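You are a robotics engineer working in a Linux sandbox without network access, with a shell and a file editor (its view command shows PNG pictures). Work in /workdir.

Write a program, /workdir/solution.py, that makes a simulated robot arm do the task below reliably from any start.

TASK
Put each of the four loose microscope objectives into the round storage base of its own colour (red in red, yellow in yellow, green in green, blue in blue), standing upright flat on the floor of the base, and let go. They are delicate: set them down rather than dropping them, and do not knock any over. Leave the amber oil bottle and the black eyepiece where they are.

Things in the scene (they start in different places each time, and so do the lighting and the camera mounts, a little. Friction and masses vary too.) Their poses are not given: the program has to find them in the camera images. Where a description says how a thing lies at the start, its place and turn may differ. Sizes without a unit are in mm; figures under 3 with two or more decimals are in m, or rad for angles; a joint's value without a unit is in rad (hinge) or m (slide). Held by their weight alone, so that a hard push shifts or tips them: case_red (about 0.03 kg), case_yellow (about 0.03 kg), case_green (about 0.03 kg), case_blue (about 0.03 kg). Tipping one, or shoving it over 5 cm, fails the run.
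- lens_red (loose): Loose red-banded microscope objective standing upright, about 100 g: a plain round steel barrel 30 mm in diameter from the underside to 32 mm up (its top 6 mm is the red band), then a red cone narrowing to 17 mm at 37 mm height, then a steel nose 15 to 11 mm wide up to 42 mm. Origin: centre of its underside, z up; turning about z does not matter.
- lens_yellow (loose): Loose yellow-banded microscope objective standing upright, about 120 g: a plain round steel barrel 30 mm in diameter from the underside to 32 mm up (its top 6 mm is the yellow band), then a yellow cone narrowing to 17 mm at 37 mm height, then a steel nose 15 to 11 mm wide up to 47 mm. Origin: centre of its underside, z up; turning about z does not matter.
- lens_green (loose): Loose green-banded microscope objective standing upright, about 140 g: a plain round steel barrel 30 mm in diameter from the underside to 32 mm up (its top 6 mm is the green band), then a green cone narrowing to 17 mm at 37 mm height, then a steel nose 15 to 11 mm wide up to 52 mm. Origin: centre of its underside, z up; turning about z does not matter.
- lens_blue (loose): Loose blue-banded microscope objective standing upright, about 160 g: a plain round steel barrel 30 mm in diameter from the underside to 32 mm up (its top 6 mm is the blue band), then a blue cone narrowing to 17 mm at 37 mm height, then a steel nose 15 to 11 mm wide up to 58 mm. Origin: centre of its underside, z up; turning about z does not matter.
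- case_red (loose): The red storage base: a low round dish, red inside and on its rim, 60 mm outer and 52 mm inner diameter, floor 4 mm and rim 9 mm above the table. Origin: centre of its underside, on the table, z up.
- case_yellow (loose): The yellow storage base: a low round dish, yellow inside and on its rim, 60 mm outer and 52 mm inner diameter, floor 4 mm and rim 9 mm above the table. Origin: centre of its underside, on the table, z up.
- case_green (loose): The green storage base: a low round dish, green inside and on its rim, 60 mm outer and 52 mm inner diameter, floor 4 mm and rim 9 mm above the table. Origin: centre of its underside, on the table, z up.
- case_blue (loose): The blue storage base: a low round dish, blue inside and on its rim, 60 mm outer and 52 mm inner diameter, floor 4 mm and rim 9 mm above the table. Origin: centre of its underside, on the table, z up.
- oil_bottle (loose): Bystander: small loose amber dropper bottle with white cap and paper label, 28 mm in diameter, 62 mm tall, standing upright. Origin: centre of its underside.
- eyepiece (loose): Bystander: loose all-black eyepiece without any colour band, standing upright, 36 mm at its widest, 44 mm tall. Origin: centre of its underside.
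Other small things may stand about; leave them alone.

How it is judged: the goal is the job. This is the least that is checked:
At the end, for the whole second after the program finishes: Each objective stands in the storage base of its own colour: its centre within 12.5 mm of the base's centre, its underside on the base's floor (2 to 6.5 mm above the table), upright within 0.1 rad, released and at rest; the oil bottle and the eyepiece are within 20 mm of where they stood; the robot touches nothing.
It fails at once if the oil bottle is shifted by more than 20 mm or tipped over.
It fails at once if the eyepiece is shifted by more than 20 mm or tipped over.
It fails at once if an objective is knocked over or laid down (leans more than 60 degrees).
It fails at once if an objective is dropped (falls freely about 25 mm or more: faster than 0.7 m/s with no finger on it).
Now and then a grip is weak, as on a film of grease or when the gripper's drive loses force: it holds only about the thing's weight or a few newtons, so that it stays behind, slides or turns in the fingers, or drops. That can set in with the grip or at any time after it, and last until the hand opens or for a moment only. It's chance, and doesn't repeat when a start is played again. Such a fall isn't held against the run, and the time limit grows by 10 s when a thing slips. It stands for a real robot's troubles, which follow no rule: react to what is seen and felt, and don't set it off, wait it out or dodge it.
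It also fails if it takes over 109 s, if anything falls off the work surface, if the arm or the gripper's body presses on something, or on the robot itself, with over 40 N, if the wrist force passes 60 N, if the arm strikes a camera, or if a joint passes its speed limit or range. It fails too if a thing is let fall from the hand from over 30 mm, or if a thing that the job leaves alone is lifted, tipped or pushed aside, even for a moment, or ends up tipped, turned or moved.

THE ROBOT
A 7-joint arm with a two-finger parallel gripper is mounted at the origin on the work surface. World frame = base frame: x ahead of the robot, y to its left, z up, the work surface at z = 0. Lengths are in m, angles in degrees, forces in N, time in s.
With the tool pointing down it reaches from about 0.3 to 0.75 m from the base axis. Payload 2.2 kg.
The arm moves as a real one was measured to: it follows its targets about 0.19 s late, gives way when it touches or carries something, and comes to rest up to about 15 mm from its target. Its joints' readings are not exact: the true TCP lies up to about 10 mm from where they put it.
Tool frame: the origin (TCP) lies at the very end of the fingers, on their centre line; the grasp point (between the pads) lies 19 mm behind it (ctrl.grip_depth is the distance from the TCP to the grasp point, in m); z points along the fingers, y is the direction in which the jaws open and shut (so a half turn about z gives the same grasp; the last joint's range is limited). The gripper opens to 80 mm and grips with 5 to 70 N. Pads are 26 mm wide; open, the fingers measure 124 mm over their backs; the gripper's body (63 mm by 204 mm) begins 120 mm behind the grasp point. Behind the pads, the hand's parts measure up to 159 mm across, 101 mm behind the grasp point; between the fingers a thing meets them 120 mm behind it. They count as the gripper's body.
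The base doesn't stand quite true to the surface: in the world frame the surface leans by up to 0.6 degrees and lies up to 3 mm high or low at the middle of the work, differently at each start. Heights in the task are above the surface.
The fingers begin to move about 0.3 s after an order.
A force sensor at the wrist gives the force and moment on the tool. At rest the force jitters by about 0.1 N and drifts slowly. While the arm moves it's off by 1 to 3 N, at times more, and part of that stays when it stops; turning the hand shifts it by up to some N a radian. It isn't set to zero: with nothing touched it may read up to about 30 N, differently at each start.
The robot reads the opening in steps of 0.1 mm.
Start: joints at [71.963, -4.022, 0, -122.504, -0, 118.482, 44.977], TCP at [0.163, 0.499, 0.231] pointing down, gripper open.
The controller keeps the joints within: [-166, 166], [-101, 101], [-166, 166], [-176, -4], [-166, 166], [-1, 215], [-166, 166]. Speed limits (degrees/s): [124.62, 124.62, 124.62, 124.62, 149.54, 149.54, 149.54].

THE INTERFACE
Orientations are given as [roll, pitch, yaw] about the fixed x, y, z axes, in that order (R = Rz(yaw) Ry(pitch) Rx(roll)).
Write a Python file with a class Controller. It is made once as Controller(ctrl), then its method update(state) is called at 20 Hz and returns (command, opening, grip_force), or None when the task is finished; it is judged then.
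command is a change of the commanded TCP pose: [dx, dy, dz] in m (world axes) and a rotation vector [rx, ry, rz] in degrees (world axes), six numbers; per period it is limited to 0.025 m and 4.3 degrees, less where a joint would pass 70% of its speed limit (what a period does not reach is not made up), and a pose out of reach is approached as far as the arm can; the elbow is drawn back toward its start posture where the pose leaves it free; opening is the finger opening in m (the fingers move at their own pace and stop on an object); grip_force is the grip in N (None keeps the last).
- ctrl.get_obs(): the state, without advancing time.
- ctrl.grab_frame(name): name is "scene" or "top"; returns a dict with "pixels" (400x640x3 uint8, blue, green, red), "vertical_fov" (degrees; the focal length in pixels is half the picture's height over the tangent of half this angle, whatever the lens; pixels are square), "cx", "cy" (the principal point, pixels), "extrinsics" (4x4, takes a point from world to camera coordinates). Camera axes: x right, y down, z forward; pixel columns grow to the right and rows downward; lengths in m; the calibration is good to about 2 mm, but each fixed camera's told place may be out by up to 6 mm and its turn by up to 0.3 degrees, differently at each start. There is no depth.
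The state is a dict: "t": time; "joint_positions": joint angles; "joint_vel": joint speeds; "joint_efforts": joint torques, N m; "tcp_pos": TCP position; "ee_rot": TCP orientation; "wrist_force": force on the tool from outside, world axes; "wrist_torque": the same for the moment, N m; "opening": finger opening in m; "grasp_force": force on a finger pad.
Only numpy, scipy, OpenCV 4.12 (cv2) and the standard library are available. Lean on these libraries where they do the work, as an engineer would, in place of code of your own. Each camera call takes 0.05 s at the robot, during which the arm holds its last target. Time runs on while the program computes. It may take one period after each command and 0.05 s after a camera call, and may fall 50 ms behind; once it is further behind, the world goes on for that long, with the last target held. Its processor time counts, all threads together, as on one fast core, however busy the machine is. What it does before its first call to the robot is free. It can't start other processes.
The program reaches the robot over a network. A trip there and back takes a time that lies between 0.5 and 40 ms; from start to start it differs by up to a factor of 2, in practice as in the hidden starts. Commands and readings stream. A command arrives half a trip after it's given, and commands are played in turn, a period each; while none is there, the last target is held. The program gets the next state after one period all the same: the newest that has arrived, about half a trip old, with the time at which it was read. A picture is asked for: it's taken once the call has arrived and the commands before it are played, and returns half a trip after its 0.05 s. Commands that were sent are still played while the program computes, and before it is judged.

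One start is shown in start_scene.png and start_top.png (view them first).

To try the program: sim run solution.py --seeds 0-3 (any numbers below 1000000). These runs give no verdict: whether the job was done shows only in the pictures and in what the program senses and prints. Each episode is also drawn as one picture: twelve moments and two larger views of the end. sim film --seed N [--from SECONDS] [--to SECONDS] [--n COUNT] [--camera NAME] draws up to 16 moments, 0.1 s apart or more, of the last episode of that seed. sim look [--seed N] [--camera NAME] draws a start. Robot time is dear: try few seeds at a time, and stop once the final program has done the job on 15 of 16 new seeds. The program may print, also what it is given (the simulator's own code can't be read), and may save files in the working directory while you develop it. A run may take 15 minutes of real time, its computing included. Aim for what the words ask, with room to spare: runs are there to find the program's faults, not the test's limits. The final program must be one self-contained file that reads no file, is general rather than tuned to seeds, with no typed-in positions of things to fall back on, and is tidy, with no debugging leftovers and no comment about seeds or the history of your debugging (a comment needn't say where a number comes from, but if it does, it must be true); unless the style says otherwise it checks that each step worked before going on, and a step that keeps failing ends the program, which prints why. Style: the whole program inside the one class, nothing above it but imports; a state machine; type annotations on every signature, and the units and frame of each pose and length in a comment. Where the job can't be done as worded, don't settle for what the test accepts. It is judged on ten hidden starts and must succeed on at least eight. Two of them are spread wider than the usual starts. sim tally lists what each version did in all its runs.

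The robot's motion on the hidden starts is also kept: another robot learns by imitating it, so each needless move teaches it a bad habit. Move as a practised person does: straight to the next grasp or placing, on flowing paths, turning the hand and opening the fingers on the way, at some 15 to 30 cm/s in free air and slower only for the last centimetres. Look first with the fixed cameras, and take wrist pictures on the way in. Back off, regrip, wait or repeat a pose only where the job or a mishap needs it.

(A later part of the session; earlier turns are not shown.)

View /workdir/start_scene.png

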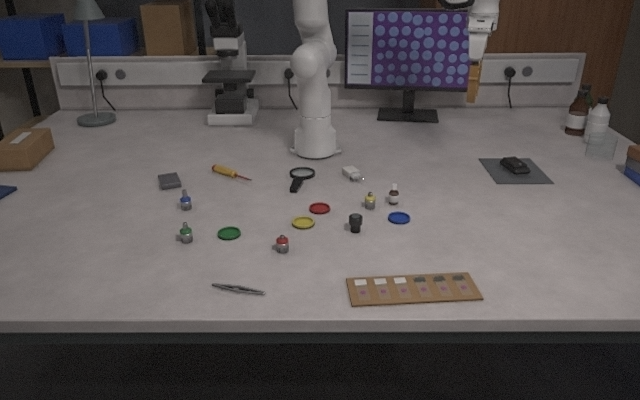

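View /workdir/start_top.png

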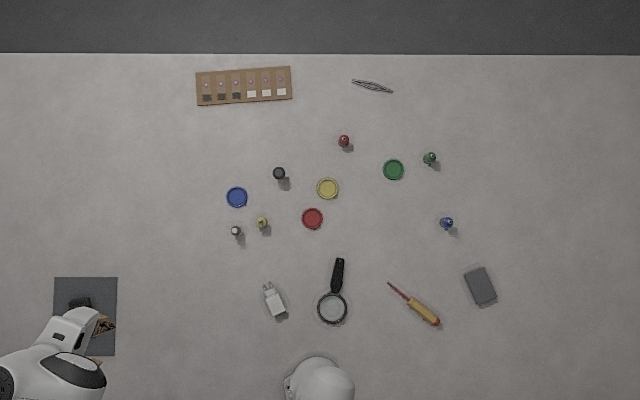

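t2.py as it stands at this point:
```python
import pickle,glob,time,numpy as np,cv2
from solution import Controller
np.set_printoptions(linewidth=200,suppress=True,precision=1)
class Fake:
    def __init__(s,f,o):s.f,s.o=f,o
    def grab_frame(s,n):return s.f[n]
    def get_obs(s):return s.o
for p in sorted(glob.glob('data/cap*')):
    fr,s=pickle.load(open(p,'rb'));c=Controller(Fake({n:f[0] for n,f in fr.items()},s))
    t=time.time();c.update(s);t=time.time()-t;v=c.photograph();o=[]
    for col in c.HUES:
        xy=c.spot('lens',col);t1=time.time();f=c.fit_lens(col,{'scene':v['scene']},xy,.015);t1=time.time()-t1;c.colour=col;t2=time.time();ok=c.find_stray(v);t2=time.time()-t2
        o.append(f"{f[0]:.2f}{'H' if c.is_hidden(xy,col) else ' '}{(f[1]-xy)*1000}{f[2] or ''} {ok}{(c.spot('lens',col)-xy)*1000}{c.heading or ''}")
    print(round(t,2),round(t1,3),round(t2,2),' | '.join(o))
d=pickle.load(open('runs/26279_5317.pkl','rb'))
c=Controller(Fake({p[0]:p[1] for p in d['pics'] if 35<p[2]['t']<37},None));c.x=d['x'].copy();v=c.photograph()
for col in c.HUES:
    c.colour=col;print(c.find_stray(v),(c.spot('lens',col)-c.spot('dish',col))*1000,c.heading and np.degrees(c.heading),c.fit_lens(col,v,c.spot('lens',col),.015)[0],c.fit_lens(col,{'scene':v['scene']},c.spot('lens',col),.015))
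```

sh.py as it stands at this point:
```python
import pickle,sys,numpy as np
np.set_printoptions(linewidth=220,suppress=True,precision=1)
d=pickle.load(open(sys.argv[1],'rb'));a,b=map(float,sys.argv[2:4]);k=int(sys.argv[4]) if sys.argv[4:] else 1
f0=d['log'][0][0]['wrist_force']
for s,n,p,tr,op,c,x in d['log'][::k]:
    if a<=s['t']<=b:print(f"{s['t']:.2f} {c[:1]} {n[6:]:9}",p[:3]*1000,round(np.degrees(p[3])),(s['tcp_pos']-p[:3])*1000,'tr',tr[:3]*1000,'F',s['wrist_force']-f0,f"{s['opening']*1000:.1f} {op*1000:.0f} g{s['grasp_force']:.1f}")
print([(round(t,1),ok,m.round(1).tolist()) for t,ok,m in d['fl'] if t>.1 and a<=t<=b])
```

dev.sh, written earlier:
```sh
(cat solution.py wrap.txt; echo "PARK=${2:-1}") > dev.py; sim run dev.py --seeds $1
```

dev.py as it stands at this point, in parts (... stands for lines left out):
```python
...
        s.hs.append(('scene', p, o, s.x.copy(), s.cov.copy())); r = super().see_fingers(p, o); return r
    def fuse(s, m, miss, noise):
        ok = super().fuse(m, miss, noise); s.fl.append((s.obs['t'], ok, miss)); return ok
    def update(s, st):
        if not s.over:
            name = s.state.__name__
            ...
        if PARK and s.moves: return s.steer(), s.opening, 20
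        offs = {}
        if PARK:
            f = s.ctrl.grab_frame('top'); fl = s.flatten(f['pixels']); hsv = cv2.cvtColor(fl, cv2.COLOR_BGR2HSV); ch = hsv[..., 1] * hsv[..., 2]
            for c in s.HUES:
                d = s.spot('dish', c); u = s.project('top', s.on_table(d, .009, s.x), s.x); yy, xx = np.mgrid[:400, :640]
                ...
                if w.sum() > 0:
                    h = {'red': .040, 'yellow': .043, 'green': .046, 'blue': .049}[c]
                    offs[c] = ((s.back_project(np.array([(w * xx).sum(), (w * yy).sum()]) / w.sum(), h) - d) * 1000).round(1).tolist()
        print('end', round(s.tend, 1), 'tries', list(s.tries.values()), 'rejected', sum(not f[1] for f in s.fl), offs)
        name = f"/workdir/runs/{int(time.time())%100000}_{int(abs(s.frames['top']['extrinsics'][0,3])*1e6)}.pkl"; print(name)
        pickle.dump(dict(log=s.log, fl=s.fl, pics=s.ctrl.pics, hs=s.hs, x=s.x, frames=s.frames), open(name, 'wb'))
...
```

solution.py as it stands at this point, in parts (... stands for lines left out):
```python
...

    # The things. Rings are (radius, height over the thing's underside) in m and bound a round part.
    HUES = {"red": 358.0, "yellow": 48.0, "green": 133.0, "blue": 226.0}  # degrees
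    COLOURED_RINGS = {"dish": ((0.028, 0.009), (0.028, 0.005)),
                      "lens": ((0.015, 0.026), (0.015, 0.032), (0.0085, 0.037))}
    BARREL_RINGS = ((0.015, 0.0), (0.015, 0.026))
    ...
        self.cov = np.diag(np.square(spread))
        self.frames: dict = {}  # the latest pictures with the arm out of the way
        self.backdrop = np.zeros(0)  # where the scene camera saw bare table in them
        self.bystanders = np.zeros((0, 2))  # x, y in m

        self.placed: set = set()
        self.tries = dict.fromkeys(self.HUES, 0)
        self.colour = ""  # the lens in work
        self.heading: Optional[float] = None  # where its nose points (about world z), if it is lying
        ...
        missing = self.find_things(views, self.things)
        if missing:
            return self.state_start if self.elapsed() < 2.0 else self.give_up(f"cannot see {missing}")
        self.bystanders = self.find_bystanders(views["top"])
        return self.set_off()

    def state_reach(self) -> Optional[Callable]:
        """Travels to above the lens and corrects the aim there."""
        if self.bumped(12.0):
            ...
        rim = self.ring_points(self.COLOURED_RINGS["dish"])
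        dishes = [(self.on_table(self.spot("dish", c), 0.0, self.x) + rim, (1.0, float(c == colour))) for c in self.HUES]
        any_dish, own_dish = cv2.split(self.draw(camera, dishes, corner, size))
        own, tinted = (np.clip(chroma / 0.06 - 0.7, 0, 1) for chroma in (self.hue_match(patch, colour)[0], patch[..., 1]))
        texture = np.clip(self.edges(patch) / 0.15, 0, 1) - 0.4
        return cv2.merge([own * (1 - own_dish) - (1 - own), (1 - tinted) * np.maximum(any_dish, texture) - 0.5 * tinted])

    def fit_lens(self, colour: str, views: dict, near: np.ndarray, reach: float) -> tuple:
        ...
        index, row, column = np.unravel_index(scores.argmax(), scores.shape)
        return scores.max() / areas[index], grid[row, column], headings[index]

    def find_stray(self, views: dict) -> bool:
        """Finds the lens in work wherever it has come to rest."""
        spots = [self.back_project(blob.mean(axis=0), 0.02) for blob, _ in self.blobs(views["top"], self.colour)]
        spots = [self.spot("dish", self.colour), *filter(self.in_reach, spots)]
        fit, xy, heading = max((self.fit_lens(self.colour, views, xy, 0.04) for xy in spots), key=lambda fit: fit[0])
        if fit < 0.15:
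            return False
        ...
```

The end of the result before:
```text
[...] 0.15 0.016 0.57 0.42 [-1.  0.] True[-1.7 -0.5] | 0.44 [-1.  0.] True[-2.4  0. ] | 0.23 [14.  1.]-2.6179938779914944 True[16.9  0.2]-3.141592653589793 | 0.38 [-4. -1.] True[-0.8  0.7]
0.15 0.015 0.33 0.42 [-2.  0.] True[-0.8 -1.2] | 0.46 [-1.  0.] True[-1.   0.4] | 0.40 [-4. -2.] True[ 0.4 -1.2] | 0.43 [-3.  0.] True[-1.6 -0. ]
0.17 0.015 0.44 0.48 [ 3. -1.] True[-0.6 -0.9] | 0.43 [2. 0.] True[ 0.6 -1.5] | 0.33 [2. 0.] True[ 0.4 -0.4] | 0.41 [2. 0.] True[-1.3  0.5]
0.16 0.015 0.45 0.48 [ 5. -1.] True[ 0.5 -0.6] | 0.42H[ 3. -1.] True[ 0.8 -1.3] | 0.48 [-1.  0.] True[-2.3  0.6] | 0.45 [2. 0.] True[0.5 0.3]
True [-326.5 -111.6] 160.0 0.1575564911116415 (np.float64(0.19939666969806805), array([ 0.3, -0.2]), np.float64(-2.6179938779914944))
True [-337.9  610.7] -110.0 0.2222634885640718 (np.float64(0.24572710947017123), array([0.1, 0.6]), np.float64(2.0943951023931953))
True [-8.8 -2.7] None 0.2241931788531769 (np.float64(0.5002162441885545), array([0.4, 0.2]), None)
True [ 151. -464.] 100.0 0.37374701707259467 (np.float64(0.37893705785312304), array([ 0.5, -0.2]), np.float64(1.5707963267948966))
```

```bash
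cd /workdir; python3 - <<'E'
s=open('solution.py').read()
s=s.replace('''        own, tinted = (np.clip(chroma / 0.06 - 0.7, 0, 1) for chroma in (self.hue_match(patch, colour)[0], patch[..., 1]))
''','''        own = np.clip(self.hue_match(patch, colour)[0] / self.CHROMAS[colour] * 4 - 0.7, 0, 1)
        tinted = np.clip(patch[..., 1] / (0.06 + 0.04 * any_dish) - 0.7, 0, 1)
''')
s=s.replace("own * (1 - own_dish) - (1 - own),","own * (1 - 0.6 * own_dish) - (1 - own),")
s=s.replace('''    COLOURED_RINGS = {''','''    CHROMAS = {"red": 0.21, "yellow": 0.2, "green": 0.13, "blue": 0.19}  # of a band, the table's brightness being 1
    COLOURED_RINGS = {''')
s=s.replace('''        spots = [self.back_project(blob.mean(axis=0), 0.02) for blob, _ in self.blobs(views["top"], self.colour)]
        spots = [self.spot("dish", self.colour), *filter(self.in_reach, spots)]
''','''        dish = self.spot("dish", self.colour)
        spots = [dish] + [xy for xy in self.coloured_spots(views["top"], self.colour)
                          if self.in_reach(xy) and np.linalg.norm(xy - self.home[:2]) > 0.15
                          and cdist([xy], [dish, *self.decoys]).min() > 0.012]
''')
s=s.replace('''    def find_stray(''','''    def coloured_spots(self, view: np.ndarray, colour: str) -> list:
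        """The x, y (m) of the small patches of a colour in a top view."""
        return [self.back_project(blob.mean(axis=0), 0.02) for blob, _ in self.blobs(view, colour)]

    def find_stray(''')
s=s.replace('''        self.bystanders = self.find_bystanders(views["top"])
''','''        self.bystanders = self.find_bystanders(views["top"])
        self.decoys = [xy for colour in self.HUES for xy in self.coloured_spots(views["top"], colour)
                       if cdist([xy], [self.spot(*thing) for thing in self.things]).min() > 0.02]
''')
s=s.replace('''  # x, y in m

        self.placed''','''  # x, y in m
        self.decoys: list = []  # x, y in m of other things with a lens's colour

        self.placed''')
open('solution.py','w').write(s)
w=open('wrap.txt').read()
a=w.index("            f = s.ctrl.grab_frame('top')");b=w.index("        print('end'")
w=w[:a]+'''            v = s.photograph(); old = {c: s.spot('dish', c) for c in s.HUES}; s.find_things(v, s.things[:4], .04)
            for c in s.HUES:
                d = s.spot('dish', c); f, xy, h = s.fit_lens(c, v, d, .03)
                offs[c[0]] = f"{f:.2f} {((xy-d)*1000).round()} {h or ''} dish {np.linalg.norm(d-old[c])*1000:.0f}"
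'''+w[b:]
w=w.replace("    def update(s, st):",'''    def fit_lens(s, c, v, near, reach):
        r = super().fit_lens(c, v, near, reach)
        if not s.over: s.notes.append(f"fit {c[0]}{len(v)} {r[0]:.2f} {((r[1]-near)*1000).round()}{'' if r[2] is None else round(np.degrees(r[2]))}")
        return r
    def let_go(s, felt_right):
        e = s.obs['tcp_pos'] - s.seat(0.); s.notes.append(f"\\n {s.obs['t']:.1f} put {s.colour[0]} {(e*1000).round(1)} hold {(s.hold*1000).round(1)} {felt_right}")
        return super().let_go(felt_right)
    def update(s, st):''').replace("s.hs=[]","s.hs=[]; s.notes=[]").replace("        print('end'","        print(' '.join(s.notes))\n        print('end'")
open('wrap.txt','w').write(w)
E
python3 t2.py | cut -c1-220 | tail -16; bash dev.sh 0,12
```

```text
0.18 0.015 0.23 0.49 [3. 0.] True[1.4 1.5] | 0.46 [6. 0.] True[ 1.7 -0.1] | 0.58 [-2.  0.] True[-0.3 -1.1] | 0.48 [ 4. -1.] True[ 0.5 -0.8]
0.18 0.015 0.22 0.28H[-9. -2.] True[-1.8  0.6] | 0.45 [2. 0.] True[ 1.6 -1.8] | 0.51 [-1.  0.] True[-0.3 -0.2] | 0.39 [4. 1.] True[0.7 0.9]
0.16 0.015 0.22 0.46 [0. 0.] True[-2.6  0.4] | 0.46 [0. 0.] True[-2.9 -0. ] | 0.48 [-3.  0.] True[-0.7 -0.2] | 0.47 [1. 0.] True[ 0.8 -0.1]
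0.16 0.015 0.23 0.46 [0. 0.] True[-3.6 -0.2] | 0.46 [-1.  0.] True[-0.9 -2.4] | 0.49 [-1.  1.] True[-0.6  0.8] | 0.43 [4. 0.] True[ 0.3 -1.2]
0.18 0.016 0.23 0.46 [3. 1.] True[-1. -2.] | 0.44 [ 4. -2.] True[ 1.4 -2.4] | 0.52 [0. 1.] True[-1.8  1.3] | 0.47 [3. 1.] True[-2.1  0.9]
0.19 0.016 0.23 0.53 [0. 0.] True[-0.8 -1.1] | 0.48 [1. 2.] True[-0.9  0.8] | 0.49 [2. 1.] True[-2.1  0.9] | 0.48 [2. 3.] True[-0.4  3.1]
0.18 0.015 0.23 0.48 [3. 1.] True[1.2 1.5] | 0.40H[-5. -4.] True[-0.5  2.3] | 0.47 [0. 1.] True[-1.   0.7] | 0.43 [7. 1.] True[0.6 2. ]
0.19 0.016 0.23 0.43H[1. 0.] True[-1.  -1.6] | 0.47 [ 2. -1.] True[1.2 1.7] | 0.53 [-2. -1.] True[-0.9 -0.7] | 0.44 [1. 1.] True[-0.9 -0.4]
0.18 0.017 0.24 0.45 [-1.  0.] True[-2.7 -0.5] | 0.47 [-1.  0.] True[-2.4  0. ] | 0.43 [-3. -1.] True[-1.1 -0.8] | 0.47 [-4. -1.] True[-2.8 -0.3]
0.18 0.016 0.24 0.45 [-2.  0.] True[-0.8 -1.2] | 0.48 [0. 0.] True[-1.   0.4] | 0.56 [-3. -1.] True[-0.6 -0.2] | 0.49 [-3.  0.] True[-1.6 -0. ]
0.19 0.016 0.23 0.49 [ 4. -1.] True[-0.6 -0.9] | 0.43 [ 3. -1.] True[ 0.6 -2.5] | 0.46 [5. 1.] True[1.4 0.6] | 0.42 [3. 0.] True[-2.3  0.5]
0.18 0.016 0.24 0.49 [ 5. -1.] True[ 0.5 -0.6] | 0.43H[ 2. -3.] True[ 0.8 -1.3] | 0.55 [0. 0.] True[-0.3 -0.4] | 0.45 [3. 0.] True[ 0.5 -0.7]
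True [-6.  2.] None 0.3362752541260651 (np.float64(0.478288952488054), array([ 0.6, -0.1]), None)
True [-8. -2.] None 0.35577407541300116 (np.float64(0.47795174100982585), array([0.5, 0. ]), None)
True [-2. -4.] None 0.5221158999059984 (np.float64(0.7706669216373574), array([0.4, 0.2]), None)
True [ 151. -464.] 100.0 0.38998541624649713 (np.float64(0.4088553535688808), array([ 0.5, -0.2]), np.float64(1.5707963267948966))
seed 0: ran (35.63 s, 0.79 s of it while the program computed)
  peaks (forces smoothed over 0.04 s; joint_speed as a share of its limit): {'wrist_N': 5.84, 'joint_speed': 0.37}
  printed:
    
     8.8 put g [ 0.5 -0.6 -0.8] hold [ 3.4 -0.  10.3] True fit g1 0.78 [1. 0.] 
     15.1 put r [ 0.8  0.8 -0. ] hold [ 0.9 -0.   9.7] True fit r1 0.50 [-5.  2.] 
     22.7 put y [ 0.6 -0.7  0.9] hold [ 1.4 -0.   7.4] True fit y1 0.51 [-2. -2.] 
     30.9 put b [0.9 0.  1.5] hold [ 0.5 -0.   9.4] True fit b1 0.58 [2. 1.]
    end 32.2 tries [1, 1, 1, 1] rejected 0 {'r': '0.36 [-4.  1.]  dish 1', 'y': '0.31 [-6. -1.]  dish 0', 'g': '0.55 [ 1. -1.]  dish 1', 'b': '0.37 [2. 1.]  dish 1'}
    /workdir/runs/26807_5317.pkl
seed 12: ran (45.71 s, 1.07 s of it while the program computed)
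  peaks (forces smoothed over 0.04 s; joint_speed as a share of its limit): {'wrist_N': 8.98, 'joint_speed': 0.49}
  printed:
    blue: the lens is not seen standing where it should; looking again
    red: the lens is slipping; putting it down
    
     7.4 put y [ 0.8 -0.2  3.1] hold [ 2.3 -0.   6.3] True fit y1 0.26 [-10.   2.] 
     13.8 put g [2.7 0.7 0. ] hold [ 0.3 -0.   9.2] True 
     22.1 put b [ 1.1  0.1 -1.6] hold [ 0.2 -0.   8.5] True fit b1 0.36 [-15. -15.]30 fit b2 0.23 [-6.  0.] 
     32.6 put r [ 0.2  0.4 -5.2] hold [ 1.  -0.   8.6] False fit r1 0.50 [2. 1.] 
     38.9 put r [-0.8  2.3  1. ] hold [ 1.4 -0.   7. ] True fit r1 0.67 [1. 1.]
    end 40.3 tries [3, 1, 1, 1] rejected 0 {'r': '0.42 [1. 2.]  dish 1', 'y': '0.19 [-11.   3.]  dish 1', 'g': '0.48 [1. 6.]  dish 2', 'b': '0.23 [-5. -1.]  dish 0'}
    /workdir/runs/26826_3369.pkl
seed 0 drawn, picture: /workdir/pics/film_25_0.png
seed 12 drawn, picture: /workdir/pics/film_25_12.png
2 run
```

View /workdir/pics/film_25_12.png

```bash
cd /workdir; cat > e.py <<'E'
import pickle,sys,numpy as np,cv2
from solution import Controller
rows=[]
for p in sys.argv[1:]:
    d=pickle.load(open(p,'rb'));c=Controller(None);c.x=d['x'];c.frames=d['frames'];r=[]
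    for n in('top','scene'):
      for col in c.HUES:
        u=c.project(n,c.on_table(c.spot('dish',col),.015,c.x),c.x)
        r.append(cv2.resize(cv2.getRectSubPix(c.frames[n]['pixels'],(34,34),tuple(map(float,u))),None,fx=7,fy=7,interpolation=2))
    rows.append(np.hstack(r))
cv2.imwrite('pics/z.png',np.vstack(rows))
E
python3 e.py runs/26807* runs/26826*; python3 sh.py runs/26826_3369.pkl 2.6 7.6 2;python3 sh.py runs/26826_3369.pkl 29.5 33.3 1 | cut -c1-150
```

View /workdir/pics/z.png

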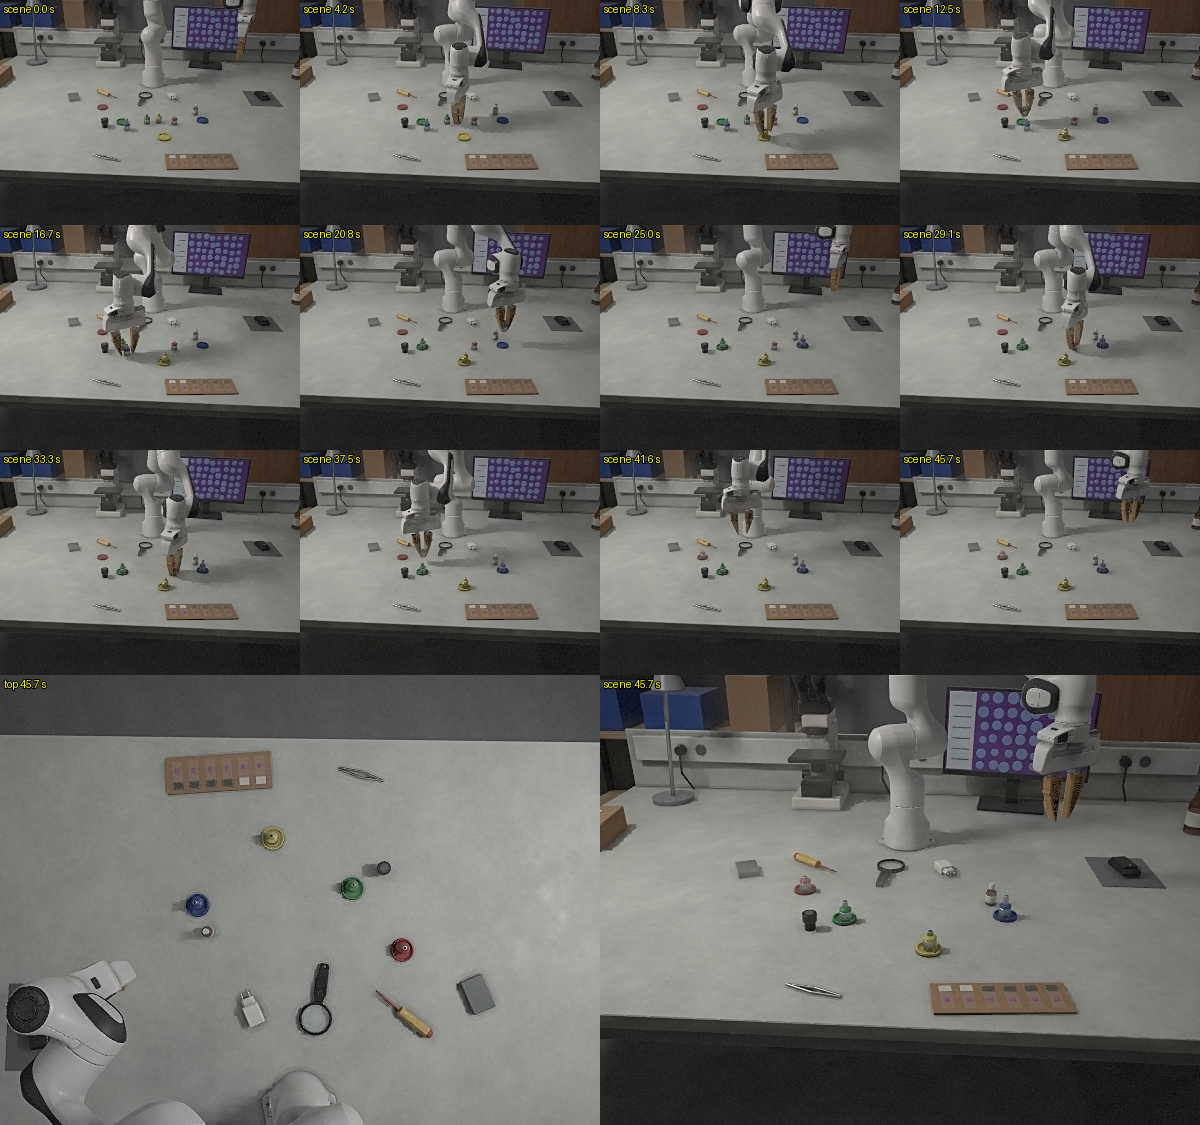

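```text
2.60 y reach     [513.9  70.  101.4] 72 [-42.4  51.1  19.4] tr [-0.7 -0.2  0.1] F [-0.4  0.4 -0.5] 55.9 56 g0.0
2.70 y reach     [524.2  57.4  97.5] 72 [-35.3  42.5  17.7] tr [-0.7 -0.2  0. ] F [-0.7  1.8 -1.8] 55.9 56 g0.0
2.80 y reach     [530.2  50.   91. ] 72 [-25.3  29.   18.3] tr [-0.7 -0.1 -0. ] F [-0.6 -0.8 -2.4] 55.9 56 g0.0
2.90 y reach     [531.9  47.9  79.5] 72 [-14.2  13.1  24.2] tr [-0.8  0.1 -0.1] F [ 0.3 -1.6  0.2] 55.9 56 g0.0
3.18 y straddle  [531.9  45.4  66.8] 72 [-1.1 -2.6 11.8] tr [-1.2  2.1  0.4] F [-0.5 -1.2 -0.2] 55.9 56 g0.0
3.28 y straddle  [531.9  41.1  54. ] 72 [-2.2  2.4 17.3] tr [-0.9  3.   0.8] F [-0.3 -0.6 -0.5] 55.9 56 g0.0
3.38 y straddle  [531.9  40.5  41.4] 72 [-2.4  4.9 24.5] tr [-0.6  3.3  1. ] F [-0.1  0.4  0. ] 55.9 56 g0.0
3.48 y straddle  [531.9  40.5  28.8] 72 [-1.6  4.9 29.3] tr [-0.2  3.1  1.1] F [-1.2  0.5  0.3] 55.9 56 g0.0
3.58 y straddle  [531.9  40.5  16.4] 72 [-0.9  2.8 30.8] tr [-0.1  2.8  1.1] F [-0.7 -0.2 -0.3] 55.9 56 g0.0
3.68 y straddle  [531.9  40.5   9.3] 72 [-0.6  0.8 25.2] tr [0.1 2.7 1.2] F [ 1.9 -0.3  0.6] 55.9 56 g0.0
3.78 y straddle  [531.9  40.5   8.3] 72 [-0.7 -0.3 13. ] tr [0.2 2.7 1.5] F [-1.7 -1.5  0.4] 55.9 56 g0.0
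3.88 y straddle  [531.9  40.5   8.3] 72 [-2.  -0.8  1.9] tr [0.5 2.9 2.1] F [-1.   0.9 -1.9] 55.9 0 g0.0
4.16 y grip      [531.9  40.5   8.3] 72 [-1.5 -0.5 -3. ] tr [1.1 3.  3.3] F [-0.6  0.3 -0.1] 55.9 0 g0.0
4.26 y grip      [531.9  40.5   8.3] 72 [-0.5 -0.3 -2.4] tr [1.2 3.1 3.9] F [-0.4  0.6 -0.2] 54.9 0 g0.0
4.36 y grip      [531.9  40.5   8.3] 72 [ 0.1  0.1 -2.2] tr [1.3 3.1 4.3] F [-0.1  0.4 -0.4] 46.7 0 g0.0
4.46 y grip      [531.9  40.5   8.3] 72 [ 0.5  0.9 -1.9] tr [1.2 3.  4.7] F [-0.6  0.4  0.3] 37.0 0 g0.0
4.56 y grip      [531.9  40.5   9.2] 72 [ 1.1  1.5 -2.2] tr [1.  2.7 5. ] F [-0.4  0.3 -0.8] 27.4 0 g25.7
4.66 y carry     [531.9  40.5  16.2] 72 [ 1.1  1.5 -9.2] tr [0.8 2.4 5.3] F [-0.7  0.2 -1.6] 27.4 0 g25.0
4.76 y carry     [531.9  40.5  30.2] 72 [  1.3   1.4 -23. ] tr [0.5 2.1 5.5] F [-0.6  0.6 -1.9] 27.4 0 g25.0
4.86 y carry     [531.9  40.5  51.2] 72 [  2.2   1.5 -41.3] tr [0.1 1.8 5.7] F [-0.5 -0.3 -1.9] 27.4 0 g25.0
4.96 y carry     [532.   40.5  73.4] 72 [  1.4   1.2 -55.1] tr [-0.2  1.5  5.8] F [-0.8  1.7 -2.7] 27.4 0 g25.0
5.06 y carry     [536.8  41.6  88.6] 71 [ -4.2  -0.4 -53.4] tr [-0.4  1.4  5.9] F [-1.1  0.9 -2.7] 27.4 0 g25.0
5.16 y carry     [548.3  44.2  96.9] 70 [-14.9  -2.4 -37.5] tr [-0.4  1.3  5.9] F [-1.6  1.3 -0.9] 27.4 0 g25.0
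5.26 y carry     [566.7  48.3  98.5] 67 [-28.6  -5.6 -14.5] tr [-0.5  1.2  5.8] F [ 0.3 -0.1  0.6] 27.4 0 g25.0
5.36 y carry     [591.9  53.9  98.5] 64 [-45.8  -9.    3. ] tr [-0.6  1.2  5.7] F [-0.8  0.9  0.6] 27.4 0 g25.0
5.46 y carry     [619.2  60.   98.5] 60 [-61.5 -12.   11.3] tr [-0.6  1.2  5.6] F [-3.  -1.6 -0.7] 27.4 0 g25.0
5.56 y carry     [643.3  65.4  98.5] 56 [-68.  -14.3  13.9] tr [-0.6  1.2  5.6] F [-1.8  0.8 -1.1] 27.4 0 g25.0
5.66 y carry     [660.6  69.3  98.5] 54 [-61.5 -13.8  14.1] tr [-0.5  1.2  5.5] F [-0.8 -0.7 -3. ] 27.4 0 g25.0
5.76 y carry     [671.   71.7  95.2] 52 [-46.7 -10.6  15.6] tr [-0.5  1.2  5.4] F [ 0.5  0.7 -2.1] 27.4 0 g25.0
5.86 y carry     [674.6  72.5  85. ] 52 [-29.  -6.  22.] tr [-0.5  1.2  5.3] F [ 1.5 -1.2  0.4] 27.4 0 g25.0
5.96 y carry     [674.6  72.3  72.1] 52 [-13.5  -1.7  29. ] tr [-0.1  1.1  5.6] F [ 1.   0.2 -0.3] 27.4 0 g25.0
6.23 y set_down  [674.3  70.9  57.5] 52 [-5.3  0.2 14.9] tr [0.7 1.3 6.1] F [-1.2  0.2 -2.1] 27.4 0 g25.0
6.33 y set_down  [674.1  70.1  43.8] 52 [-5.5  0.2 23.4] tr [1.8 1.6 6.5] F [-0.3 -0.6 -1.9] 27.4 0 g25.0
6.43 y set_down  [674.1  70.1  31.2] 52 [-4.5  0.6 29.7] tr [2.8 1.8 6.6] F [-0.3 -0.4 -1.8] 27.4 0 g25.0
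6.53 y set_down  [674.1  70.1  19.4] 52 [-3.5  0.9 31. ] tr [3.6 1.8 6.7] F [-1.3 -0.  -1.8] 27.4 0 g25.0
6.63 y set_down  [674.1  70.1  13.2] 52 [-3.1  0.3 24.1] tr [4.2 1.8 6.8] F [ 0.  -0.4 -0.3] 27.4 0 g25.0
6.73 y set_down  [674.1  70.1  10.9] 52 [-3.2 -0.8 12.7] tr [4.9 1.9 7. ] F [ 0.5 -0.  -0.1] 27.4 0 g25.0
6.83 y set_down  [674.1  70.1   8.9] 52 [-4.2 -1.4  4.1] tr [5.7 2.2 7.7] F [-0.7  0.2 -2.3] 27.4 0 g25.0
6.93 y set_down  [674.1  70.1   6.9] 52 [-2.6 -0.8  5.5] tr [6.3 2.4 8.3] F [ 0.1  1.2 -0.6] 27.4 0 g25.0
7.03 y set_down  [674.1  70.1   4.9] 52 [-1.8 -0.2  7.8] tr [6.7 2.5 8.1] F [ 0.5  0.5 -1.1] 27.4 0 g25.0
7.13 y set_down  [674.1  70.1   2.9] 52 [-1.8  0.   8.6] tr [7.1 2.5 7.6] F [-1.4  0.3  2.7] 27.4 0 g25.0
7.23 y set_down  [674.1  70.1   0.9] 52 [-0.9  0.  10.5] tr [7.3 2.4 6.8] F [-1.7  0.2  3.9] 27.4 0 g25.0
7.33 y set_down  [674.1  70.1  -1.1] 52 [-0.2  0.1 12.5] tr [7.4 2.4 5.6] F [-1.2 -0.1  2.7] 27.4 0 g25.0
7.43 y release   [674.1  70.1  11.4] 52 [ 0.6  0.1 -0. ] tr [7.4 2.4 5.6] F [-1.2 -0.4  4.7] 27.4 43 g25.0
7.53 y release   [674.1  70.1  11.4] 52 [1.4 0.1 0.1] tr [7.4 2.4 5.6] F [-0.8  0.   1.1] 27.4 43 g25.0
[(3.1, True, [-0.2, 0.6]), (3.1, True, [3.2, 0.2]), (4.1, True, [0.6, -0.2]), (4.1, True, [0.5, 2.0]), (6.1, True, [0.2, -0.6]), (6.1, True, [0.9, -1.5])]
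29.65 r grip      [544.6 115.9   8.5] 62 [ 0.1 -0.4 -1.5] tr [1.7 3.3 6.3] F [-0.4  0.2 -0.2] 55.9 0 g0.0
29.70 r grip      [544.6 115.9   8.5] 62 [ 0.2 -0.3 -1.3] tr [1.7 3.3 6.4] F [-0.5  0.3 -0.1] 55.9 0 g0.0
29.75 r grip      [544.6 115.9   8.5] 62 [ 0.3 -0.3 -1.1] tr [1.6 3.4 6.5] F [-0.3 -0.1 -0.1] 54.9 0 g0.0
29.80 r grip      [544.6 115.9   8.5] 62 [ 0.5 -0.2 -1. ] tr [1.6 3.4 6.6] F [-0.6 -0.1  0. ] 51.2 0 g0.0
29.85 r grip      [544.6 115.9   8.5] 62 [ 0.5  0.1 -0.8] tr [1.5 3.4 6.7] F [-0.4  0.2  0.2] 46.7 0 g0.0
29.90 r grip      [544.6 115.9   8.5] 62 [ 0.6  0.4 -0.7] tr [1.5 3.3 6.8] F [-0.4 -0.1 -0. ] 42.0 0 g0.0
29.95 r grip      [544.6 115.9   8.5] 62 [ 0.7  0.7 -0.5] tr [1.4 3.2 6.8] F [-0.3 -0.2 -0.1] 37.0 0 g0.0
30.00 r grip      [544.6 115.9   8.5] 62 [ 0.8  1.  -0.3] tr [1.3 3.2 6.9] F [-0.2 -0.1 -0.3] 32.0 0 g0.0
30.05 r grip      [544.6 115.9   9.4] 62 [ 0.9  1.2 -1. ] tr [1.2 3.  6.9] F [ 0.2  0.1 -0.3] 27.4 0 g25.7
30.10 r carry     [544.6 115.9  12. ] 62 [ 0.9  1.4 -3.6] tr [1.1 2.9 6.9] F [-0.4  0.1 -0.5] 27.4 0 g25.0
30.15 r carry     [544.6 115.9  16.4] 62 [ 0.9  1.5 -8. ] tr [1.1 2.7 6.9] F [-0.4  0.1 -0.7] 27.4 0 g25.0
30.20 r carry     [544.6 115.9  22.5] 62 [  1.    1.5 -14.1] tr [1.  2.6 6.9] F [-0.3  0.2 -1. ] 27.4 0 g25.0
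30.25 r carry     [544.6 116.   22.6] 62 [  1.2   1.5 -13.8] tr [0.8 2.4 7. ] F [-0.5 -0.  -2.1] 27.4 0 g13.5
30.30 r carry     [544.6 116.5  22.9] 62 [  1.7   1.3 -13.1] tr [0.7 2.2 7.1] F [-0.3 -0.1 -2.5] 27.5 0 g12.1
30.35 r carry     [544.6 117.   23.3] 62 [  2.3   1.  -11.4] tr [0.4 2.  7.2] F [-0.1 -0.9 -2.2] 27.5 0 g12.0
30.40 r carry     [544.6 117.4  23.6] 62 [ 2.4  0.7 -8.6] tr [0.2 1.8 7.2] F [-1.6 -0.5 -0.7] 27.5 0 g11.9
30.45 r carry     [544.6 117.6  23.7] 62 [ 3.2  0.7 -5.3] tr [-0.1  1.6  7.2] F [-1.   0.  -0.9] 27.5 0 g11.9
30.50 r carry     [544.7 117.6  24.5] 62 [ 4.1  0.9 -3.1] tr [-0.5  1.4  7.1] F [-1.   0.   0.1] 27.5 0 g11.9
30.55 r set_down  [544.7 117.6  26.8] 62 [ 4.6  1.1 -3.2] tr [-1.   1.2  6.9] F [-0.9 -0.4 -1.4] 27.5 0 g11.9
30.60 r set_down  [544.7 117.6  30. ] 62 [ 4.9  1.4 -4.8] tr [-1.5  0.9  6.7] F [-1.1 -0.8 -1. ] 27.5 0 g11.9
30.65 r set_down  [544.7 117.6  32.2] 62 [ 5.   1.6 -6. ] tr [-2.   0.7  6.5] F [-0.6 -0.1 -0.7] 27.5 0 g11.9
30.70 r set_down  [544.7 117.6  32.4] 62 [ 4.7  1.8 -5.6] tr [-2.5  0.5  6.3] F [-0.2  0.8 -1.1] 27.5 0 g11.9
30.75 r set_down  [544.7 117.6  31.4] 62 [ 4.   1.8 -3.9] tr [-2.9  0.3  6.1] F [-0.6  0.3 -1.3] 27.5 0 g11.9
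30.80 r set_down  [544.7 117.6  30.4] 62 [ 3.2  1.8 -1.7] tr [-3.2  0.1  6. ] F [-0.6  1.3 -2.1] 27.5 0 g11.9
30.85 r set_down  [544.7 117.6  29.4] 62 [2.7 1.7 0.9] tr [-3.5 -0.   5.9] F [ 0.1  1.3 -1.4] 27.5 0 g11.9
30.90 r set_down  [544.7 117.6  28.4] 62 [2.8 1.6 3.4] tr [-3.8 -0.2  5.6] F [-0.7 -0.1 -1.1] 27.5 0 g11.9
30.95 r set_down  [544.7 117.6  27.4] 62 [3.2 1.4 5.1] tr [-4.1 -0.3  5.4] F [-0.7  0.1 -0.6] 27.5 0 g11.9
31.00 r set_down  [544.7 117.6  26.4] 62 [3.  1.  5.9] tr [-4.4 -0.4  5.2] F [-0.3  0.6 -1.4] 27.5 0 g11.9
31.05 r set_down  [544.7 117.6  25.4] 62 [2.5 0.5 6.5] tr [-4.6 -0.5  5. ] F [-0.5 -0.1 -0.4] 27.5 0 g11.9
31.10 r set_down  [544.7 117.6  24.4] 62 [ 1.8 -0.   6.9] tr [-4.8 -0.5  4.9] F [-0.4  0.2 -0.4] 27.5 0 g11.9
31.15 r set_down  [544.7 117.6  23.4] 62 [ 1.  -0.4  7.3] tr [-4.9 -0.4  4.7] F [-0.4  0.5 -0.5] 27.5 0 g11.9
31.20 r set_down  [544.7 117.6  22.4] 62 [ 0.1 -0.8  7.4] tr [-4.9 -0.4  4.5] F [-0.2  0.4 -0.4] 27.5 0 g11.9
31.25 r set_down  [544.7 117.6  21.4] 62 [-0.8 -1.1  7.4] tr [-4.8 -0.2  4.3] F [ 0.3  0.5 -0.7] 27.5 0 g11.9
31.30 r set_down  [544.7 117.6  20.4] 62 [-1.6 -1.3  7.4] tr [-4.7 -0.1  4.1] F [ 0.2  0.6 -0.6] 27.5 0 g11.9
31.35 r set_down  [544.7 117.6  19.4] 62 [-2.3 -1.4  7.3] tr [-4.4  0.   3.9] F [-0.2 -0.2  0.3] 27.5 0 g11.9
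31.40 r set_down  [544.7 117.6  18.4] 62 [-3.  -1.5  7.1] tr [-4.1  0.2  3.8] F [-1.2 -0.4 -0.1] 27.5 0 g11.9
31.45 r set_down  [544.7 117.6  17.4] 62 [-3.7 -1.5  6.9] tr [-3.8  0.3  3.6] F [-0.8  0.2  0. ] 27.5 0 g11.9
31.50 r set_down  [544.7 117.6  16.4] 62 [-4.3 -1.6  6.7] tr [-3.3  0.5  3.5] F [-0.7  0.1 -0.5] 27.5 0 g11.9
31.55 r set_down  [544.7 117.6  15.4] 62 [-4.7 -1.5  6.6] tr [-2.9  0.6  3.4] F [-1.   0.2 -0.7] 27.5 0 g11.9
31.60 r set_down  [544.7 117.6  14.4] 62 [-4.8 -1.5  6.4] tr [-2.4  0.8  3.3] F [-0.7 -0.1 -0.4] 27.5 0 g11.9
31.65 r set_down  [544.7 117.6  13.4] 62 [-4.7 -1.3  6.3] tr [-1.9  0.9  3.3] F [-0.2 -0.6 -0.5] 27.5 0 g11.9
31.70 r set_down  [544.7 117.6  12.4] 62 [-4.5 -1.3  6.1] tr [-1.5  1.   3.2] F [-0.4 -0.3 -0.9] 27.5 0 g11.9
31.75 r set_down  [544.7 117.6  11.4] 62 [-4.2 -1.1  6. ] tr [-1.1  1.2  3.1] F [ 0.3 -0.2 -0.9] 27.5 0 g11.9
31.80 r set_down  [544.7 117.6  10.4] 62 [-3.9 -1.   5.8] tr [-0.7  1.3  3.1] F [-0.1 -0.6 -1.1] 27.5 0 g11.9
31.85 r set_down  [544.7 117.6   9.4] 62 [-3.5 -0.9  5.7] tr [-0.3  1.3  3.1] F [-0.2  0.1 -1.1] 27.5 0 g11.9
31.90 r set_down  [544.7 117.6   8.4] 62 [-3.2 -0.8  5.6] tr [0.  1.4 3.1] F [-0.4 -0.1 -0.4] 27.5 0 g11.9
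31.95 r set_down  [544.7 117.6   7.4] 62 [-2.9 -0.6  5.4] tr [0.3 1.5 3.1] F [-0.7 -0.4 -1.2] 27.5 0 g11.9
32.00 r set_down  [544.7 117.6   6.4] 62 [-2.6 -0.6  5.4] tr [0.6 1.5 3.1] F [-0.6 -0.4 -0.6] 27.5 0 g11.9
32.05 r set_down  [544.7 117.6   5.4] 62 [-2.3 -0.5  5.3] tr [0.8 1.6 3.1] F [-0.5  0.3 -0.2] 27.5 0 g11.9
32.10 r set_down  [544.7 117.6   4.4] 62 [-2.1 -0.5  5.2] tr [1.  1.6 3.1] F [-0.4  0.6 -0.5] 27.5 0 g11.9
32.15 r set_down  [544.7 117.6   3.4] 62 [-1.9 -0.3  5.2] tr [1.2 1.7 3.1] F [-0.4 -0.1  1. ] 27.5 0 g11.9
32.20 r set_down  [544.7 117.6   2.4] 62 [-1.6 -0.2  5.6] tr [1.3 1.7 3.1] F [-0.3 -0.1  1.3] 27.5 0 g11.9
32.25 r set_down  [544.7 117.6   1.4] 62 [-1.2 -0.1  6.4] tr [1.5 1.7 3. ] F [-0.8 -0.1  1.5] 27.5 0 g11.9
32.30 r set_down  [544.7 117.6   0.4] 62 [-0.8  0.   7.3] tr [1.5 1.7 2.8] F [-0.8 -0.   2. ] 27.5 0 g11.9
32.35 r set_down  [544.7 117.6  -0.6] 62 [-0.5  0.2  8.2] tr [1.6 1.7 2.6] F [-0.9 -0.2  1.1] 27.5 0 g11.9
32.40 r set_down  [544.7 117.6  -1.6] 62 [-0.2  0.2  8.9] tr [1.6 1.7 2.3] F [-0.5  0.3  1.5] 27.5 0 g11.9
32.45 r set_down  [544.7 117.6  -2.6] 62 [-0.   0.3  9.5] tr [1.6 1.6 1.9] F [-0.6 -0.1  1.5] 27.6 0 g11.9
32.50 r set_down  [544.7 117.6  -3.6] 62 [0.1 0.4 9.8] tr [1.6 1.6 1.5] F [-0.8 -0.2  1.1] 27.6 0 g11.9
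32.55 r set_down  [544.7 117.6  -4.6] 62 [0.1 0.5 9.9] tr [1.6 1.5 1.1] F [-0.6  0.4  1.1] 27.6 0 g11.9
32.60 r set_down  [544.7 117.6  -5.6] 62 [0.2 0.6 9.9] tr [1.6 1.5 0.7] F [-0.4  0.5  1.3] 27.6 0 g11.9
32.65 r set_down  [544.7 117.6   3.1] 62 [0.2 0.6 0. ] tr [1.6 1.5 0.7] F [-0.8  0.7  1.7] 27.8 43 g11.9
32.70 r release   [544.7 117.6   3.1] 62 [ 0.1  0.6 -1.3] tr [1.6 1.5 0.7] F [-0.8  0.5  1.7] 27.8 43 g11.9
32.75 r release   [544.7 117.6   3.1] 62 [ 0.1  0.6 -2.6] tr [1.6 1.5 0.7] F [-1.3  1.   2.1] 27.9 43 g12.7
32.80 r release   [544.7 117.6   3.1] 62 [ 0.3  0.7 -3.2] tr [1.6 1.5 0.7] F [-1.3 -0.2  4. ] 28.0 43 g12.5
32.85 r release   [544.7 117.6   3.1] 62 [ 1.2  0.8 -2.6] tr [1.6 1.5 0.7] F [-0.1  0.5  1. ] 28.0 43 g11.3
32.90 r release   [544.7 117.6   3.1] 62 [ 2.   0.8 -2.2] tr [1.6 1.5 0.7] F [-0.4  0.2 -0.5] 27.9 43 g11.6
32.95 r release   [544.7 117.6   3.1] 62 [ 2.2  0.8 -2.1] tr [1.6 1.5 0.7] F [-0.5  0.4 -0.7] 27.9 43 g11.9
33.00 r release   [544.7 117.6   3.1] 62 [ 2.2  0.7 -2.1] tr [1.6 1.5 0.7] F [-0.7  0.4 -0.6] 28.0 43 g10.0
33.05 r release   [544.7 117.6   3.1] 62 [ 2.3  0.7 -2.1] tr [1.6 1.5 0.7] F [-1.1  0.   0. ] 30.6 43 g0.2
33.10 r release   [544.7 117.6   3.1] 62 [ 2.2  0.8 -2.1] tr [1.6 1.5 0.7] F [-0.6  0.2  0.4] 34.8 43 g0.2
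33.15 r release   [544.7 117.6   4. ] 62 [ 2.3  0.9 -2.9] tr [1.4 1.4 0.9] F [-0.7  0.3  0.3] 39.4 56 g0.2
33.20 r check     [544.7 117.6   6.6] 62 [ 2.2  1.  -5.5] tr [1.1 1.3 1.1] F [-0.8  0.2  0.4] 41.7 56 g0.2
33.25 r check     [544.7 117.6  11. ] 62 [ 2.2  1.1 -9.9] tr [0.9 1.2 1.3] F [-1.1  0.1  0.5] 42.5 56 g0.2
33.30 r check     [544.7 117.6  17.1] 62 [  2.2   1.2 -16. ] tr [0.7 1.1 1.5] F [-1.1  0.1  0.3] 42.9 56 g0.3
[(29.6, True, [0.8, 0.0]), (29.6, True, [-0.2, 0.6])]
```

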